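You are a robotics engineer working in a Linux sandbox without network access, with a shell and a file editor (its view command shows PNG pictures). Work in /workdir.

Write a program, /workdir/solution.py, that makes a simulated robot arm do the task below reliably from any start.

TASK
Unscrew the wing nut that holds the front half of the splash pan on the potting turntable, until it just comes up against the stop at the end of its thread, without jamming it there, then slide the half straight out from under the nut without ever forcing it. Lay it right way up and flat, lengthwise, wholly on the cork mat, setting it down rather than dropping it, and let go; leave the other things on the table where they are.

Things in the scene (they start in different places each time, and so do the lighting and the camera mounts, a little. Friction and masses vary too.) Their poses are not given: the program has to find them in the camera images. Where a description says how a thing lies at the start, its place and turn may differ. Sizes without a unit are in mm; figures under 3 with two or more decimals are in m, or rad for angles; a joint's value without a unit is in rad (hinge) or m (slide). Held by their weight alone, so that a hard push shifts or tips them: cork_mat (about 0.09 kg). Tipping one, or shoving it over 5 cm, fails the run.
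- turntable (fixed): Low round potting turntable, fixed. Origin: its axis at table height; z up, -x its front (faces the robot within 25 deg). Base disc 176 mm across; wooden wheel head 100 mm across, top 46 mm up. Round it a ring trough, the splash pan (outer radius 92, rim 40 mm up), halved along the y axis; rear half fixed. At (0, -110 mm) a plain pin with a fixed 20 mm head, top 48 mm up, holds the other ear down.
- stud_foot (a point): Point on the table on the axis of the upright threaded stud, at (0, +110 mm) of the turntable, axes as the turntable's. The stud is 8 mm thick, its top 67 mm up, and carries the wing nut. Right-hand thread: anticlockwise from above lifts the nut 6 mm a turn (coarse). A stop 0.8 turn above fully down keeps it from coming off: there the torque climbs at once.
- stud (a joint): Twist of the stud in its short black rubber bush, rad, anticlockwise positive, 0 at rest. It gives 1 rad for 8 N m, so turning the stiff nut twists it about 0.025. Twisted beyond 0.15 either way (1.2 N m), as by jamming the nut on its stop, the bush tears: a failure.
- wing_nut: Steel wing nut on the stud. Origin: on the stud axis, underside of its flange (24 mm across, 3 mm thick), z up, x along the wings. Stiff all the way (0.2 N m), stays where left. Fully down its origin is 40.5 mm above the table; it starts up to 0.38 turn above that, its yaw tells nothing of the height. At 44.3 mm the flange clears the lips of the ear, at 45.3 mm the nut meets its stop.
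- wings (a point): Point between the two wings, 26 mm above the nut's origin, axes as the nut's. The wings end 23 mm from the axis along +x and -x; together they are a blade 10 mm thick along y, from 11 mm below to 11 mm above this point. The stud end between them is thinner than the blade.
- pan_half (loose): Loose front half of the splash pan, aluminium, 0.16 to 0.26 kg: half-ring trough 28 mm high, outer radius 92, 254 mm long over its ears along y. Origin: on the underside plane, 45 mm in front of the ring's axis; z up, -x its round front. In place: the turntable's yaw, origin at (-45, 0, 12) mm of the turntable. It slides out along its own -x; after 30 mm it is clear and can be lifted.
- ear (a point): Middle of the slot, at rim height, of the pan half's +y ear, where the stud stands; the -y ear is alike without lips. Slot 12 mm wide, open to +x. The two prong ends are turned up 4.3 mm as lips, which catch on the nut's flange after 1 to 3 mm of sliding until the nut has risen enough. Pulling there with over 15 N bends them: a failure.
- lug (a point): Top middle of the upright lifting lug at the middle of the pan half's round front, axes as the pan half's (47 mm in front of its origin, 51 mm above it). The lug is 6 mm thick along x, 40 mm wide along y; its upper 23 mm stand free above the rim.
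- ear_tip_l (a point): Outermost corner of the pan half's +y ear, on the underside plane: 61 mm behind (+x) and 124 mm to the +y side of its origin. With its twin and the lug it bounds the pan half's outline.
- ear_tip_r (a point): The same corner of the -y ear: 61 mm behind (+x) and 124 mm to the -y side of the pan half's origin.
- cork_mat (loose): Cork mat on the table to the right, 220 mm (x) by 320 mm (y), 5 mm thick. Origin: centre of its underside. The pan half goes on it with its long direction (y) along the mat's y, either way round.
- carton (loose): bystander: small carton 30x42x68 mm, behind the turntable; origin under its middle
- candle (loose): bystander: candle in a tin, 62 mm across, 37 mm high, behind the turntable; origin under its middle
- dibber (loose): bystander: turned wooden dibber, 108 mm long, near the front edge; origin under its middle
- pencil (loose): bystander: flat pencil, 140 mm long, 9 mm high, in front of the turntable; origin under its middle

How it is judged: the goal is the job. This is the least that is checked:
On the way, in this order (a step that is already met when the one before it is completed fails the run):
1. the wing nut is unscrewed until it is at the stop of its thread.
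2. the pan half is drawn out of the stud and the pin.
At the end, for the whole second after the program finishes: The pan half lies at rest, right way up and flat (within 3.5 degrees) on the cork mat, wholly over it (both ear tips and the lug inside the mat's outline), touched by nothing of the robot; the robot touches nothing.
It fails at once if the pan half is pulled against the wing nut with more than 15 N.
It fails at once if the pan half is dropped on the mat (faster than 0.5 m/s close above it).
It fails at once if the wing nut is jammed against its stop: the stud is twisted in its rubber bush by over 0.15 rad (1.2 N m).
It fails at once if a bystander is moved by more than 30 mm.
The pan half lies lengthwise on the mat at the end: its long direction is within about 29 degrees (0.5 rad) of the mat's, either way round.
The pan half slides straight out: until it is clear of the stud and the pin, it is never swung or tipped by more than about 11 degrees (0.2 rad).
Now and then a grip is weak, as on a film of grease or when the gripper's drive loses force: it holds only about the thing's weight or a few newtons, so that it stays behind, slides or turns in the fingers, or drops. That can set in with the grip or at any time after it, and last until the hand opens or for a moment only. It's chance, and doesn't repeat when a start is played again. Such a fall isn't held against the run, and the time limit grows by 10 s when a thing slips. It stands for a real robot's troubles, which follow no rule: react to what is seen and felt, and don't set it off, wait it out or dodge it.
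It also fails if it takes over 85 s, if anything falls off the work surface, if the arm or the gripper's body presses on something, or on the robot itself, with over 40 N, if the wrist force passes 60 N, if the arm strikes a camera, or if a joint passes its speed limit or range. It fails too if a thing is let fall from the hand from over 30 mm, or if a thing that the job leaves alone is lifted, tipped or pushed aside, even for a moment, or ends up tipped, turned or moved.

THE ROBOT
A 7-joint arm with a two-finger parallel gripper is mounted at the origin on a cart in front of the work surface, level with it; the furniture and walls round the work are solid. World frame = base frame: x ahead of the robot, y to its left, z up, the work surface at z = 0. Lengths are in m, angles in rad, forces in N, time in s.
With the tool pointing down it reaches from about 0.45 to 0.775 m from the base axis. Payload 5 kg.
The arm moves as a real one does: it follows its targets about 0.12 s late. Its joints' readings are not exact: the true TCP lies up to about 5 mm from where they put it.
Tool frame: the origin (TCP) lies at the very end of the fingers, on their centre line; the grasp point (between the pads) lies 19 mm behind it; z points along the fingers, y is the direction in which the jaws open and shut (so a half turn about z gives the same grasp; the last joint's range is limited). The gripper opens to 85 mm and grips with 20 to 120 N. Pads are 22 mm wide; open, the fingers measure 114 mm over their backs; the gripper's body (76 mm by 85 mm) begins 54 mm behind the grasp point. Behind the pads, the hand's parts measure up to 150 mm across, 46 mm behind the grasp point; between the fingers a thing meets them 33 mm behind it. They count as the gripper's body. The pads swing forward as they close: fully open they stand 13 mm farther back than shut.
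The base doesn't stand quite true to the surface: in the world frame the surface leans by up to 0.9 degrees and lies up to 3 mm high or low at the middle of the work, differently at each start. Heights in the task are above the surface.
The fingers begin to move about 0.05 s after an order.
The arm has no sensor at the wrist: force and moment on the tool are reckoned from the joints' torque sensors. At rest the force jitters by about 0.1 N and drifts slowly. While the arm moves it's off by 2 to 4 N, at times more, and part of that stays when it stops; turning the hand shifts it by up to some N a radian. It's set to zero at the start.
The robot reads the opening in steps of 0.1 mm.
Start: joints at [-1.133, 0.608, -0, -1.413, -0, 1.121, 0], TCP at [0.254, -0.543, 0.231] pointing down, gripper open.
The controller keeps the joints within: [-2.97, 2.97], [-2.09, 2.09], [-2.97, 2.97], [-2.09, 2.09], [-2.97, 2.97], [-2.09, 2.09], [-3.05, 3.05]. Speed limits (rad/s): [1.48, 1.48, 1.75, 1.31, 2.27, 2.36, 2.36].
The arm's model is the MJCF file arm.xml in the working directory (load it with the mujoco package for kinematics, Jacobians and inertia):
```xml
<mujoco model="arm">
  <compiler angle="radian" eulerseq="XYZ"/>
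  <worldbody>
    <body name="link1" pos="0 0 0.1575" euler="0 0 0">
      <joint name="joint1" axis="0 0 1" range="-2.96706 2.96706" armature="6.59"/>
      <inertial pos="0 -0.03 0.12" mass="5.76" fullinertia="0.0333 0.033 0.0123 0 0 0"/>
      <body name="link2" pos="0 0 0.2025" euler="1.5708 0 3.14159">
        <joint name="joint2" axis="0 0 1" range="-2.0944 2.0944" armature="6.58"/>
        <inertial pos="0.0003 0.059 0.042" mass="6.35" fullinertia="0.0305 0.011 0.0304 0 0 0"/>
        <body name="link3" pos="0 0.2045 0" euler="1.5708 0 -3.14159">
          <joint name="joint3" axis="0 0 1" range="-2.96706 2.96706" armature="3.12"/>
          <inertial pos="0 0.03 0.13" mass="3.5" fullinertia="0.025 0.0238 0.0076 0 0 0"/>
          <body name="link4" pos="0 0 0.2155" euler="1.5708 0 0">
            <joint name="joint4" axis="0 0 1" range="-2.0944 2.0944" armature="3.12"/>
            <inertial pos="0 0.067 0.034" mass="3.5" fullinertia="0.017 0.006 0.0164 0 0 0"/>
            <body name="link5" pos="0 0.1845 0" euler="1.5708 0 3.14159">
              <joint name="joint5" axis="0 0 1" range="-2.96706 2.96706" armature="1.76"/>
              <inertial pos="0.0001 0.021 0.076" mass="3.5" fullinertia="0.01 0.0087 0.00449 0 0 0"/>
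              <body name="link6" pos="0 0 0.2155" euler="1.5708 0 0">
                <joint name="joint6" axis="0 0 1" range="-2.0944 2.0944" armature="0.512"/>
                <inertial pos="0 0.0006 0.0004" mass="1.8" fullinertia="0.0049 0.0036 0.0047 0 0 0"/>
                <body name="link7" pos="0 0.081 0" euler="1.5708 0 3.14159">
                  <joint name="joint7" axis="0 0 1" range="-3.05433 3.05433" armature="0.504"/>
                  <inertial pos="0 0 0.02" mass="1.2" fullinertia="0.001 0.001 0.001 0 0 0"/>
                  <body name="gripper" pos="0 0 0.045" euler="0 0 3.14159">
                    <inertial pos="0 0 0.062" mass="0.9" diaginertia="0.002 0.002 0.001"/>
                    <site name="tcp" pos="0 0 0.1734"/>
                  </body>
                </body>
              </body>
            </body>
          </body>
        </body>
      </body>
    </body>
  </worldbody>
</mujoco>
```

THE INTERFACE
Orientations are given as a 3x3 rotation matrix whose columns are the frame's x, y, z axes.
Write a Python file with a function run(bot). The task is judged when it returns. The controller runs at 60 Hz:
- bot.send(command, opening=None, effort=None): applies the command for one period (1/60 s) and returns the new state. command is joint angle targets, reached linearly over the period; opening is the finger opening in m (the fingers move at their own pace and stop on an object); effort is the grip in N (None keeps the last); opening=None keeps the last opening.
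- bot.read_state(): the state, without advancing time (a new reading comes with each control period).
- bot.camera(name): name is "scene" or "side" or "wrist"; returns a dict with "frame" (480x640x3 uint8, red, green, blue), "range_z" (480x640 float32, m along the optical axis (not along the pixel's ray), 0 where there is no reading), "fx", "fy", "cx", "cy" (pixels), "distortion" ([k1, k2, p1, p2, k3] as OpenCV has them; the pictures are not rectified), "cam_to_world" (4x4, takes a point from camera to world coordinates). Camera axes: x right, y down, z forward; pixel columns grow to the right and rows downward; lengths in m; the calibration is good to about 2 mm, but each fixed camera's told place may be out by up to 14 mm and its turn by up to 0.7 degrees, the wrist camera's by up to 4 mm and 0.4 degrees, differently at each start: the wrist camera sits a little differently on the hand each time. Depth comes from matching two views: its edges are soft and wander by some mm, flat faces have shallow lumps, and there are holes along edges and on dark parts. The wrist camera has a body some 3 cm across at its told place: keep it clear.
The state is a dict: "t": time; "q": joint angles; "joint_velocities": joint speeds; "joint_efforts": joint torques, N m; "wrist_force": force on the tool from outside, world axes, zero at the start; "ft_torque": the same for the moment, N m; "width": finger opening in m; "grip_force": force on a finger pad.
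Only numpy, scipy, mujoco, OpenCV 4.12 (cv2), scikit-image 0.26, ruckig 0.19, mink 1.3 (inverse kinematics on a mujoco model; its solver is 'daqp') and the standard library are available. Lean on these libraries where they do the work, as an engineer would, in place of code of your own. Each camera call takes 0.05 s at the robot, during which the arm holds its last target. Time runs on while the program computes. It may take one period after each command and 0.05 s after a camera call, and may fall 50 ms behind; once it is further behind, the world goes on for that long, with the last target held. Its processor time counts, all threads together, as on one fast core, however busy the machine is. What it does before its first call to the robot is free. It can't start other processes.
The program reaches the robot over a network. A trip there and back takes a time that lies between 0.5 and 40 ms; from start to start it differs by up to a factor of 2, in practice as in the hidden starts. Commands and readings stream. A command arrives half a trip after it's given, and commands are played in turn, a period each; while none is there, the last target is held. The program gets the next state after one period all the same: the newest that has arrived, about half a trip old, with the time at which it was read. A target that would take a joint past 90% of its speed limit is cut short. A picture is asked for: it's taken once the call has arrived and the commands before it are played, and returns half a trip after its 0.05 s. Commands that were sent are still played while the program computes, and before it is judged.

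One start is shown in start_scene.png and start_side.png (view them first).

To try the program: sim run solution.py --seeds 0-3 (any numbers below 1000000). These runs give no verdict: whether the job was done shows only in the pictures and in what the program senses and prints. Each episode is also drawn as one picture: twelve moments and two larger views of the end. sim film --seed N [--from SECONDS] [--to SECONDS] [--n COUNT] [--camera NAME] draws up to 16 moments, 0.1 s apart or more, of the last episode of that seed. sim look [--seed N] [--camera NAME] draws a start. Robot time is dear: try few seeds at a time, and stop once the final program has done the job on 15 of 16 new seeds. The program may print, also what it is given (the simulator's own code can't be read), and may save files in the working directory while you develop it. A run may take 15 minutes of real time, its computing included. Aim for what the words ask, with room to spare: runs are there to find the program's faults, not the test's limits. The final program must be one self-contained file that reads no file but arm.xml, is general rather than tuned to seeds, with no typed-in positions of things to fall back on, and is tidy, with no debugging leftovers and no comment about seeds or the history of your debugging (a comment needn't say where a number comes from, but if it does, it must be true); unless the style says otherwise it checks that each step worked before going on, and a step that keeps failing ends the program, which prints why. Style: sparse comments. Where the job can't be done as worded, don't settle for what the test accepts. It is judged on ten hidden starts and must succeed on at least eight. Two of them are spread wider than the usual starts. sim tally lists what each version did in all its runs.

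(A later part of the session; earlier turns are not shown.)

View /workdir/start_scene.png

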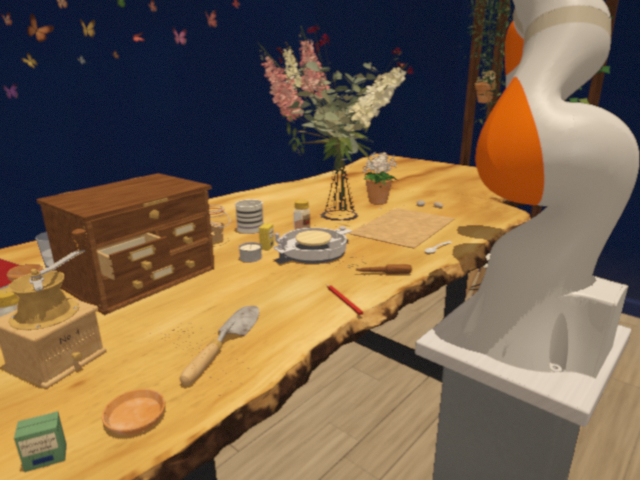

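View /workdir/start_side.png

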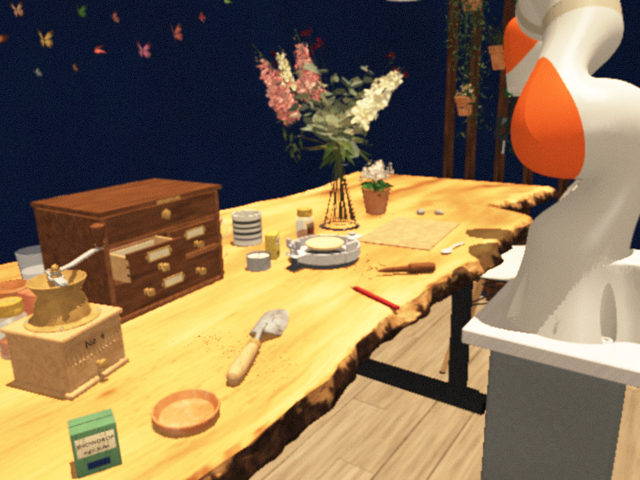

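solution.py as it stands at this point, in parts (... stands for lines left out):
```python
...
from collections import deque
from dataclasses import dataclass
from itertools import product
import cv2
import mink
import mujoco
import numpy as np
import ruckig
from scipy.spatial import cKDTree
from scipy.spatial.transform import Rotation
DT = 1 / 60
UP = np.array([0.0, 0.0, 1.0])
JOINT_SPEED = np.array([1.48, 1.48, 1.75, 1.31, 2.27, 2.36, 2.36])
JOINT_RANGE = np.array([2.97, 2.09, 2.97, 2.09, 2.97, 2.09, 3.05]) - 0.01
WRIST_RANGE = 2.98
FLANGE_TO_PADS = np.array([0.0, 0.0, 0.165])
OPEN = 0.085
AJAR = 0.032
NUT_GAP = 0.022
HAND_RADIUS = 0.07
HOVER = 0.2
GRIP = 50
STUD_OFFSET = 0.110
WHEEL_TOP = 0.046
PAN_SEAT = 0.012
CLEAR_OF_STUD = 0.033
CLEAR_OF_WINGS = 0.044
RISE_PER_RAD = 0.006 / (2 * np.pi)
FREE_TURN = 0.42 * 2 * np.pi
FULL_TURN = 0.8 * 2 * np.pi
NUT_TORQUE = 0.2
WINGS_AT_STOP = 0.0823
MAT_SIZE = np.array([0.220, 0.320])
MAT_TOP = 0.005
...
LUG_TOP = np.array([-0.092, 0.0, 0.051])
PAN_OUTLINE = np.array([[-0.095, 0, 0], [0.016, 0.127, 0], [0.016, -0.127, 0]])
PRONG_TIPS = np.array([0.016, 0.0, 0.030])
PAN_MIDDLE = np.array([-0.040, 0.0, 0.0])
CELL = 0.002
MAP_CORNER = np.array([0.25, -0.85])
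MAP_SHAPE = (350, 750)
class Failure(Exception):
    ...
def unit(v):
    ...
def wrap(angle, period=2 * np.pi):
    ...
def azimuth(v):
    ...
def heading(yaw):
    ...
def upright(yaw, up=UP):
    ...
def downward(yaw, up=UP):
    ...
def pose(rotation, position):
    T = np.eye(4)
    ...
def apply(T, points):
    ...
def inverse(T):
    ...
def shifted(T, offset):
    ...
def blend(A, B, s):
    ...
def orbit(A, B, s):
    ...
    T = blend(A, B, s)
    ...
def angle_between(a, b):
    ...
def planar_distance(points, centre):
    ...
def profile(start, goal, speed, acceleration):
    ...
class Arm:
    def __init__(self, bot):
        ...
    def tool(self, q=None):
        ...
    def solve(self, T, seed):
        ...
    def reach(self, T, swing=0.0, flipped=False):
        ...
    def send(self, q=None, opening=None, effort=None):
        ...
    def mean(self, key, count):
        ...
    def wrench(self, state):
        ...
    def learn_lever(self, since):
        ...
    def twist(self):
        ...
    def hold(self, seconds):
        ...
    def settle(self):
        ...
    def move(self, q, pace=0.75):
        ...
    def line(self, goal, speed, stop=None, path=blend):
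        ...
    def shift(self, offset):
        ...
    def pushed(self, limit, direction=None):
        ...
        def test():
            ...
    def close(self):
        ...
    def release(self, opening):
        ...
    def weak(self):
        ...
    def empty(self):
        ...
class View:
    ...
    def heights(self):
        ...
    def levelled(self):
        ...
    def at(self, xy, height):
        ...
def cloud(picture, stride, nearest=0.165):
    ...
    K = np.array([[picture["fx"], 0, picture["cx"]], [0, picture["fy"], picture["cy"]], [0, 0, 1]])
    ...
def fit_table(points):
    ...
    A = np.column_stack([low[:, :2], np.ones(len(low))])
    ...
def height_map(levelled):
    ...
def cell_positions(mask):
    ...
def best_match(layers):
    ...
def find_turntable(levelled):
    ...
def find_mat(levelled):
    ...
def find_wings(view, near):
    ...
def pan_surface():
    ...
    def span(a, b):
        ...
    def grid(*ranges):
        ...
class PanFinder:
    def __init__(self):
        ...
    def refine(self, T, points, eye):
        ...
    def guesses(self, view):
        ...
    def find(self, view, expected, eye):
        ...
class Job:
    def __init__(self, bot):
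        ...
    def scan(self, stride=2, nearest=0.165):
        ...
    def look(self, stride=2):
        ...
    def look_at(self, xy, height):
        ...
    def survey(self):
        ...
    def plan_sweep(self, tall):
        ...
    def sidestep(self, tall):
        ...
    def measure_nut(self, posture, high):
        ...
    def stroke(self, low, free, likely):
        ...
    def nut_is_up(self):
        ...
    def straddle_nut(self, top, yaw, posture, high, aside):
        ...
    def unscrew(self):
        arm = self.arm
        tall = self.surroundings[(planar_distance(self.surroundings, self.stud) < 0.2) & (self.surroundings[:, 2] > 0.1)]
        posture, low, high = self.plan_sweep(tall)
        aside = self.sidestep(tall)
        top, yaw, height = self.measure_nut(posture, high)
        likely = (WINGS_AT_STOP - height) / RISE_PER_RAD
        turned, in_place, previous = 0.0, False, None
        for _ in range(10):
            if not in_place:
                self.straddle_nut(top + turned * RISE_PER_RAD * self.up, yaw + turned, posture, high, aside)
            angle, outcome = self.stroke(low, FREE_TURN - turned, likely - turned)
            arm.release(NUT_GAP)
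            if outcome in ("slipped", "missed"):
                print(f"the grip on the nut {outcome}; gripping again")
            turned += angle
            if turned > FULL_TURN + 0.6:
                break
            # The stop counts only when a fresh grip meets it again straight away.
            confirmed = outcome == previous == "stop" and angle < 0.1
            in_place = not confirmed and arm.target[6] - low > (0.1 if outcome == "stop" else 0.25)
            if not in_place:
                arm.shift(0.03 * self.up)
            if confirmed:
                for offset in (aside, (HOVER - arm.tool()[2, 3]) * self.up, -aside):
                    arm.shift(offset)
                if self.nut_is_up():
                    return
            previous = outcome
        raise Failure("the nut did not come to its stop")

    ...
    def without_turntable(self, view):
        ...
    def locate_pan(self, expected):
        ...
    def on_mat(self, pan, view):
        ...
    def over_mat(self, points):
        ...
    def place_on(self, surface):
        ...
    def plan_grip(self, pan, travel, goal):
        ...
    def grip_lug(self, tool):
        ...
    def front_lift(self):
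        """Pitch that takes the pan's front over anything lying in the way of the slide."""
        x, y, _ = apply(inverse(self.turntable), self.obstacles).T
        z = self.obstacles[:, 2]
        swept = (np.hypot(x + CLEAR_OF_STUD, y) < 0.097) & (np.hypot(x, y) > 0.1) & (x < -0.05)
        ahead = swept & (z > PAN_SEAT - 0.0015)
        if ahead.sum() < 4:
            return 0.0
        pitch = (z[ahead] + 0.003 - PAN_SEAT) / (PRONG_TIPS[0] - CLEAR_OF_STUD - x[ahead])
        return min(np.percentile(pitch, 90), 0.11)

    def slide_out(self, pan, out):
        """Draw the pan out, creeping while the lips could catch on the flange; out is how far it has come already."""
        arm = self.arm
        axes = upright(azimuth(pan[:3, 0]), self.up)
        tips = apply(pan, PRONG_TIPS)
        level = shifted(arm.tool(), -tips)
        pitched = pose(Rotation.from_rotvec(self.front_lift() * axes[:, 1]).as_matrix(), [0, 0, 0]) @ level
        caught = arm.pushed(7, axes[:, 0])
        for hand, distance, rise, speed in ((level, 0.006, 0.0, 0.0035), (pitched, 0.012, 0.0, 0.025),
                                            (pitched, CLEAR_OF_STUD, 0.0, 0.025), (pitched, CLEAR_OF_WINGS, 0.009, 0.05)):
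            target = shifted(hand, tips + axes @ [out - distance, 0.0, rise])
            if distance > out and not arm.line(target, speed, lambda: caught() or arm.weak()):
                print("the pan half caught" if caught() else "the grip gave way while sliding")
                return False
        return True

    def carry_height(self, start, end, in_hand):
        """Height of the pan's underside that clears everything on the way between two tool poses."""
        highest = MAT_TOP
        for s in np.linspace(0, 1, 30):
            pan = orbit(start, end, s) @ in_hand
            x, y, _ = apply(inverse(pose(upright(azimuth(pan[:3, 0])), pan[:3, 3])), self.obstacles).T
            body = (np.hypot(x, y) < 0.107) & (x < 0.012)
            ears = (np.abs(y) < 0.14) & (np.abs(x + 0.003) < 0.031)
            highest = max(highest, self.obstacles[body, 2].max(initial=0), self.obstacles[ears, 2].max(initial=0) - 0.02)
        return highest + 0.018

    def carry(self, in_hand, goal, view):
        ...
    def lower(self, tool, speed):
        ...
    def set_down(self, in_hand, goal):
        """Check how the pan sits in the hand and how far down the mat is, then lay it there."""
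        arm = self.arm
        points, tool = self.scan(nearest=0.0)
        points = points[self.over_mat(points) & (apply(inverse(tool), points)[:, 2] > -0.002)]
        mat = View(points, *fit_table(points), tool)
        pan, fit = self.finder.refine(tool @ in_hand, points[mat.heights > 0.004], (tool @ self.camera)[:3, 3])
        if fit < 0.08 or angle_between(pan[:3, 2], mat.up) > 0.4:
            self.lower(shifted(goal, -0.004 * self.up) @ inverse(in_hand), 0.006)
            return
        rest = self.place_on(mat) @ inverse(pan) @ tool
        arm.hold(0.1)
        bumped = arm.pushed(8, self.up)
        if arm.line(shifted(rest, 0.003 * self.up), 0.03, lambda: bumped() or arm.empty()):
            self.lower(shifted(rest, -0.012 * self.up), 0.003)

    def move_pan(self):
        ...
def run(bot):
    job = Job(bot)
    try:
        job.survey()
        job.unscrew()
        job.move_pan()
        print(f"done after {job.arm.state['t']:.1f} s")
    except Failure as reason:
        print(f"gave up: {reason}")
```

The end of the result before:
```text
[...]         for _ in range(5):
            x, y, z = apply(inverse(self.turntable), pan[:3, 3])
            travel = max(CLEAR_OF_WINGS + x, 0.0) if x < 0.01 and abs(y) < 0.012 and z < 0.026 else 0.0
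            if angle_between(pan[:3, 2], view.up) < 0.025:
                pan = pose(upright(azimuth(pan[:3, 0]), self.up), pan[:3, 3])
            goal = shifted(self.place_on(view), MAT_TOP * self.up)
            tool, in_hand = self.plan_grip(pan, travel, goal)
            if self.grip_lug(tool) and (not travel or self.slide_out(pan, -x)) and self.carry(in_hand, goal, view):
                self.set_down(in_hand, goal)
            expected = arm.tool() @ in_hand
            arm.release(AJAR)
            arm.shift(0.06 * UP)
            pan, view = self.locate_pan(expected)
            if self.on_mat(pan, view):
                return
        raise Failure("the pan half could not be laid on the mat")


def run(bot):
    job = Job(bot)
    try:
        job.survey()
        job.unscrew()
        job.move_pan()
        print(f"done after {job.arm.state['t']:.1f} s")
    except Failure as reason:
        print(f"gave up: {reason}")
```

```bash
cd /workdir; python - <<'E'
exec(open('ed.py').read())
rep("""        if arm.line(shifted(rest, 0.003 * self.up), 0.03, lambda: bumped() or arm.empty()):
            self.lower(""","""        arm.line(shifted(rest, 0.003 * self.up), 0.03, lambda: bumped() or arm.empty())
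        self.lower(""")
rep("""        tall = self.surroundings[(planar_distance(self.surroundings, self.stud) < 0.2) & (self.surroundings[:, 2] > 0.1)]
""","""        tall = self.surroundings[self.surroundings[:, 2] > 0.1]
        tall = tall[planar_distance(tall, self.stud) < 0.2]
""")
rep("""        for hand, distance, rise, speed in ((level, 0.006, 0.0, 0.0035), (pitched, 0.012, 0.0, 0.025),
                                            (pitched, CLEAR_OF_STUD, 0.0, 0.025), (pitched, CLEAR_OF_WINGS, 0.009, 0.05)):
""","""        stages = [(level, 0.006, 0.0, 0.0035), (pitched, 0.012, 0.0, 0.025),
                  (pitched, CLEAR_OF_STUD, 0.0, 0.025), (pitched, CLEAR_OF_WINGS, 0.009, 0.05)]
        for hand, distance, rise, speed in stages:
""")
rep("""            highest = max(highest, self.obstacles[body, 2].max(initial=0), self.obstacles[ears, 2].max(initial=0) - 0.02)
""","""            z = self.obstacles[:, 2]
            highest = max(highest, z[body].max(initial=0), z[ears].max(initial=0) - 0.02)
""")
rep("""        print(f"done after {job.arm.state['t']:.1f} s")""","""        print(f"the pan half lies on the mat after {job.arm.state['t']:.1f} s")""")
save()
E
awk 'length>120' solution.py; grep -n "DBG\|seed [0-9]" solution.py; sim run solution.py --seeds 100-107 | grep -v "printed\|drawn"; sim run solution.py --seeds 108-115 | grep -v "printed\|drawn"
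```

```text
seed 100: ran (53.59 s, 0.11 s of it while the program computed)
  peaks (forces smoothed over 0.04 s; joint_speed as a share of its limit): {'wrist_N': 6.12, 'joint_speed': 0.85}
    the pan half lies on the mat after 52.2 s
seed 101: ran (42.58 s, 0.14 s of it while the program computed)
  peaks (forces smoothed over 0.04 s; joint_speed as a share of its limit): {'wrist_N': 10.9, 'joint_speed': 0.85}
    the pan half lies on the mat after 41.2 s
seed 102: ran (39.68 s, 0.07 s of it while the program computed)
  peaks (forces smoothed over 0.04 s; joint_speed as a share of its limit): {'wrist_N': 9.43, 'joint_speed': 0.85}
    the pan half lies on the mat after 38.3 s
seed 103: ran (42.4 s, 0.17 s of it while the program computed)
  peaks (forces smoothed over 0.04 s; joint_speed as a share of its limit): {'wrist_N': 8.62, 'joint_speed': 0.85}
    the pan half lies on the mat after 41.0 s
seed 104: ran (44.49 s, 0.07 s of it while the program computed)
  peaks (forces smoothed over 0.04 s; joint_speed as a share of its limit): {'wrist_N': 10.84, 'joint_speed': 0.85}
    the pan half lies on the mat after 43.1 s
seed 105: ran (53.83 s, 0.06 s of it while the program computed)
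  peaks (forces smoothed over 0.04 s; joint_speed as a share of its limit): {'wrist_N': 10.82, 'joint_speed': 0.85}
    the pan half lies on the mat after 52.5 s
seed 106: ran (52.22 s, 0.12 s of it while the program computed)
  peaks (forces smoothed over 0.04 s; joint_speed as a share of its limit): {'wrist_N': 8.33, 'joint_speed': 0.85}
    the pan half lies on the mat after 50.8 s
seed 107: ran (49.78 s, 0.15 s of it while the program computed)
  peaks (forces smoothed over 0.04 s; joint_speed as a share of its limit): {'wrist_N': 7.67, 'joint_speed': 0.85}
    the pan half lies on the mat after 48.4 s
8 run
seed 108: ran (60.96 s, 0.16 s of it while the program computed)
  peaks (forces smoothed over 0.04 s; joint_speed as a share of its limit): {'wrist_N': 10.03, 'joint_speed': 0.85}
    the grip gave way while sliding
    the pan half lies on the mat after 59.6 s
seed 109: ran (41.36 s, 0.06 s of it while the program computed)
  peaks (forces smoothed over 0.04 s; joint_speed as a share of its limit): {'wrist_N': 8.3, 'joint_speed': 0.85}
    the pan half lies on the mat after 40.0 s
seed 110: ran (57.4 s, 0.33 s of it while the program computed)
  peaks (forces smoothed over 0.04 s; joint_speed as a share of its limit): {'wrist_N': 11.35, 'joint_speed': 0.85}
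    the grip gave way while sliding
    the pan half lies on the mat after 56.0 s
seed 111: ran (43.98 s, 0.25 s of it while the program computed)
  peaks (forces smoothed over 0.04 s; joint_speed as a share of its limit): {'wrist_N': 8.59, 'joint_speed': 0.85}
    the pan half lies on the mat after 42.6 s
seed 112: ran (46.01 s, 0.14 s of it while the program computed)
  peaks (forces smoothed over 0.04 s; joint_speed as a share of its limit): {'wrist_N': 10.48, 'joint_speed': 0.85}
    the pan half lies on the mat after 44.6 s
seed 113: ran (49.58 s, 0.22 s of it while the program computed)
  peaks (forces smoothed over 0.04 s; joint_speed as a share of its limit): {'wrist_N': 8.4, 'joint_speed': 0.85}
    the pan half lies on the mat after 48.2 s
seed 114: ran (46.7 s, 0.07 s of it while the program computed)
  peaks (forces smoothed over 0.04 s; joint_speed as a share of its limit): {'wrist_N': 12.68, 'joint_speed': 0.85}
    the pan half lies on the mat after 45.3 s
seed 115: ran (48.48 s, 0.25 s of it while the program computed)
  peaks (forces smoothed over 0.04 s; joint_speed as a share of its limit): {'wrist_N': 9.89, 'joint_speed': 0.85}
    the pan half lies on the mat after 47.1 s
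8 run
```

```bash
cd /workdir; python - <<'E'
import glob,cv2,numpy as np
I=[cv2.imread(glob.glob(f'pics/film_*_{s}.png')[-1]) for s in range(100,116)]
for n,sl in (('a',np.s_[675:,:600]),('b',np.s_[850:1030,780:1120])):
    T=[cv2.resize(i[sl],(440,330) if n=='a' else (476,252)) for i in I]
    cv2.imwrite(f'd/{n}.png',np.vstack([np.hstack(T[k:k+4]) for k in range(0,16,4)]))
E
sim tally | tail -25
```

View /workdir/d/a.png

View /workdir/d/b.png

```text
versions 1-10: 23 runs
version 11, dev.py: 9 runs, on seeds 3,10-17; peak wrist force 13 N, highest fall 0 mm, largest shift of a thing to be left alone 0 mm
version 12, devi.py: 1 runs, on seeds 18; peak wrist force 23 N, highest fall 0 mm, largest shift of a thing to be left alone 0 mm
version 13, devi.py: 1 runs, on seeds 19; peak wrist force 36 N, highest fall 0 mm, largest shift of a thing to be left alone 0 mm
version 14, devi.py: 1 runs, on seeds 20; peak wrist force 10 N, highest fall 0 mm, largest shift of a thing to be left alone 0 mm
version 15, devi.py: 1 runs, on seeds 21; peak wrist force 12 N, highest fall 46 mm, largest shift of a thing to be left alone 0 mm
version 16, devi.py: 1 runs, on seeds 19; peak wrist force 9 N, highest fall 0 mm, largest shift of a thing to be left alone 0 mm
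version 17, devi.py: 1 runs, on seeds 7; peak wrist force 10 N, highest fall 0 mm, largest shift of a thing to be left alone 0 mm
version 18, devi.py: 1 runs, on seeds 22; peak wrist force 10 N, highest fall 0 mm, largest shift of a thing to be left alone 0 mm
version 19, devi.py: 1 runs, on seeds 23; peak wrist force 10 N, highest fall 4 mm, largest shift of a thing to be left alone 3 mm
version 20, devi.py: 1 runs, on seeds 24; peak wrist force 8 N, highest fall 0 mm, largest shift of a thing to be left alone 0 mm
version 21, devi.py: 1 runs, on seeds 22; peak wrist force 8 N, highest fall 0 mm, largest shift of a thing to be left alone 0 mm
version 22, solution.py as it stands: 16 runs, on seeds 100-115; peak wrist force 13 N, highest fall 0 mm, largest shift of a thing to be left alone 0 mm
```

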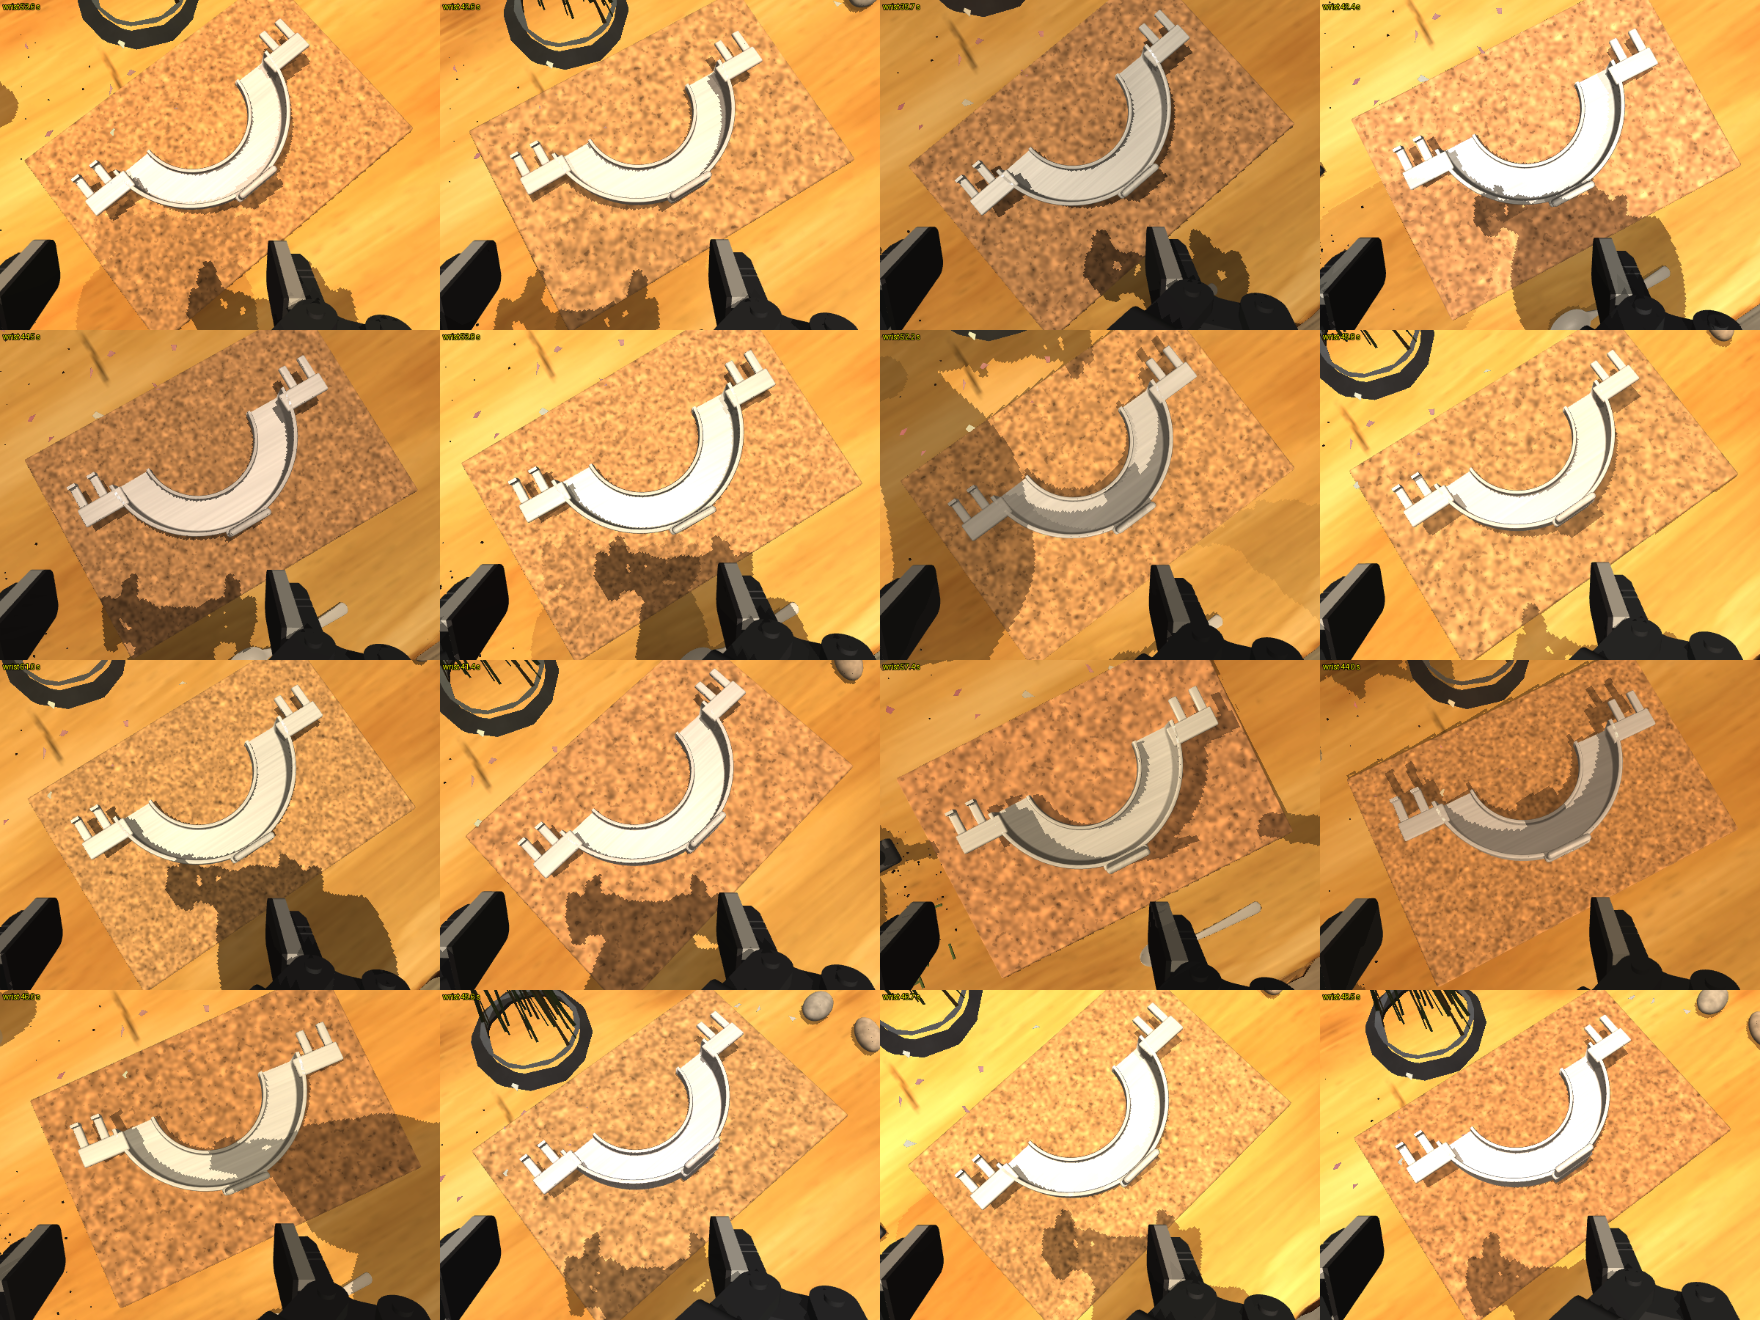

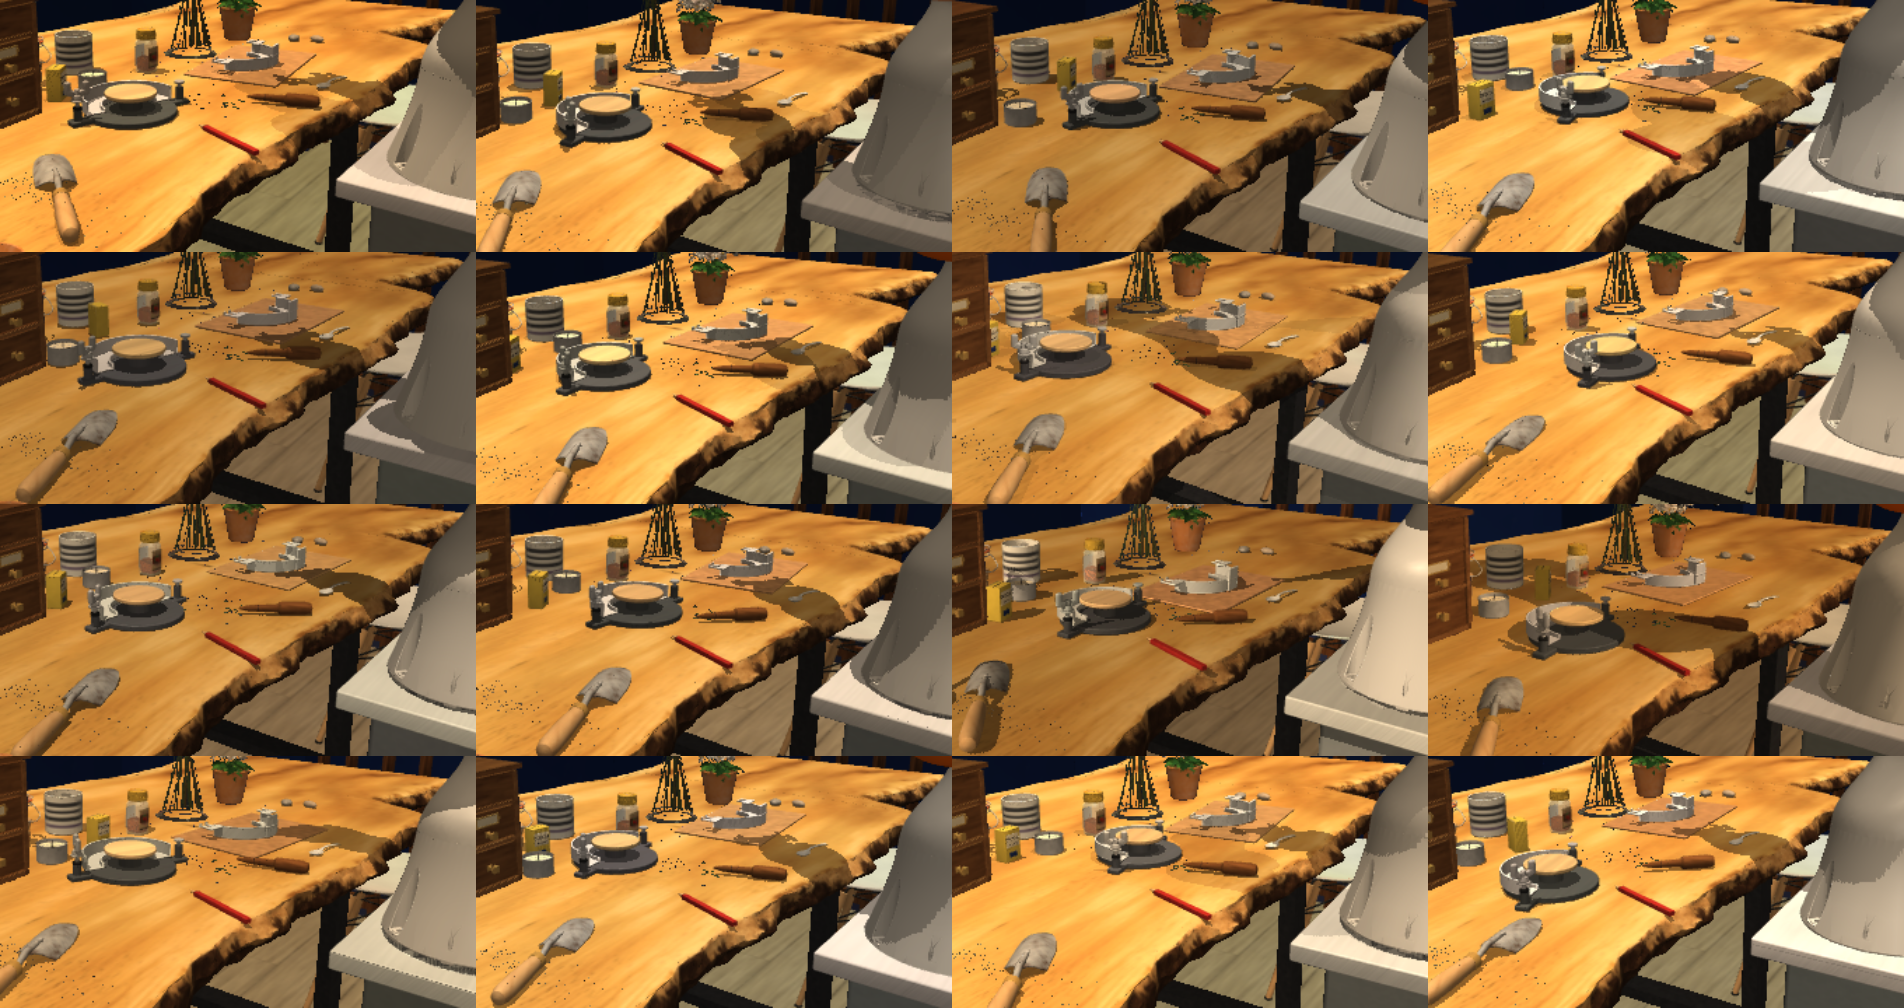

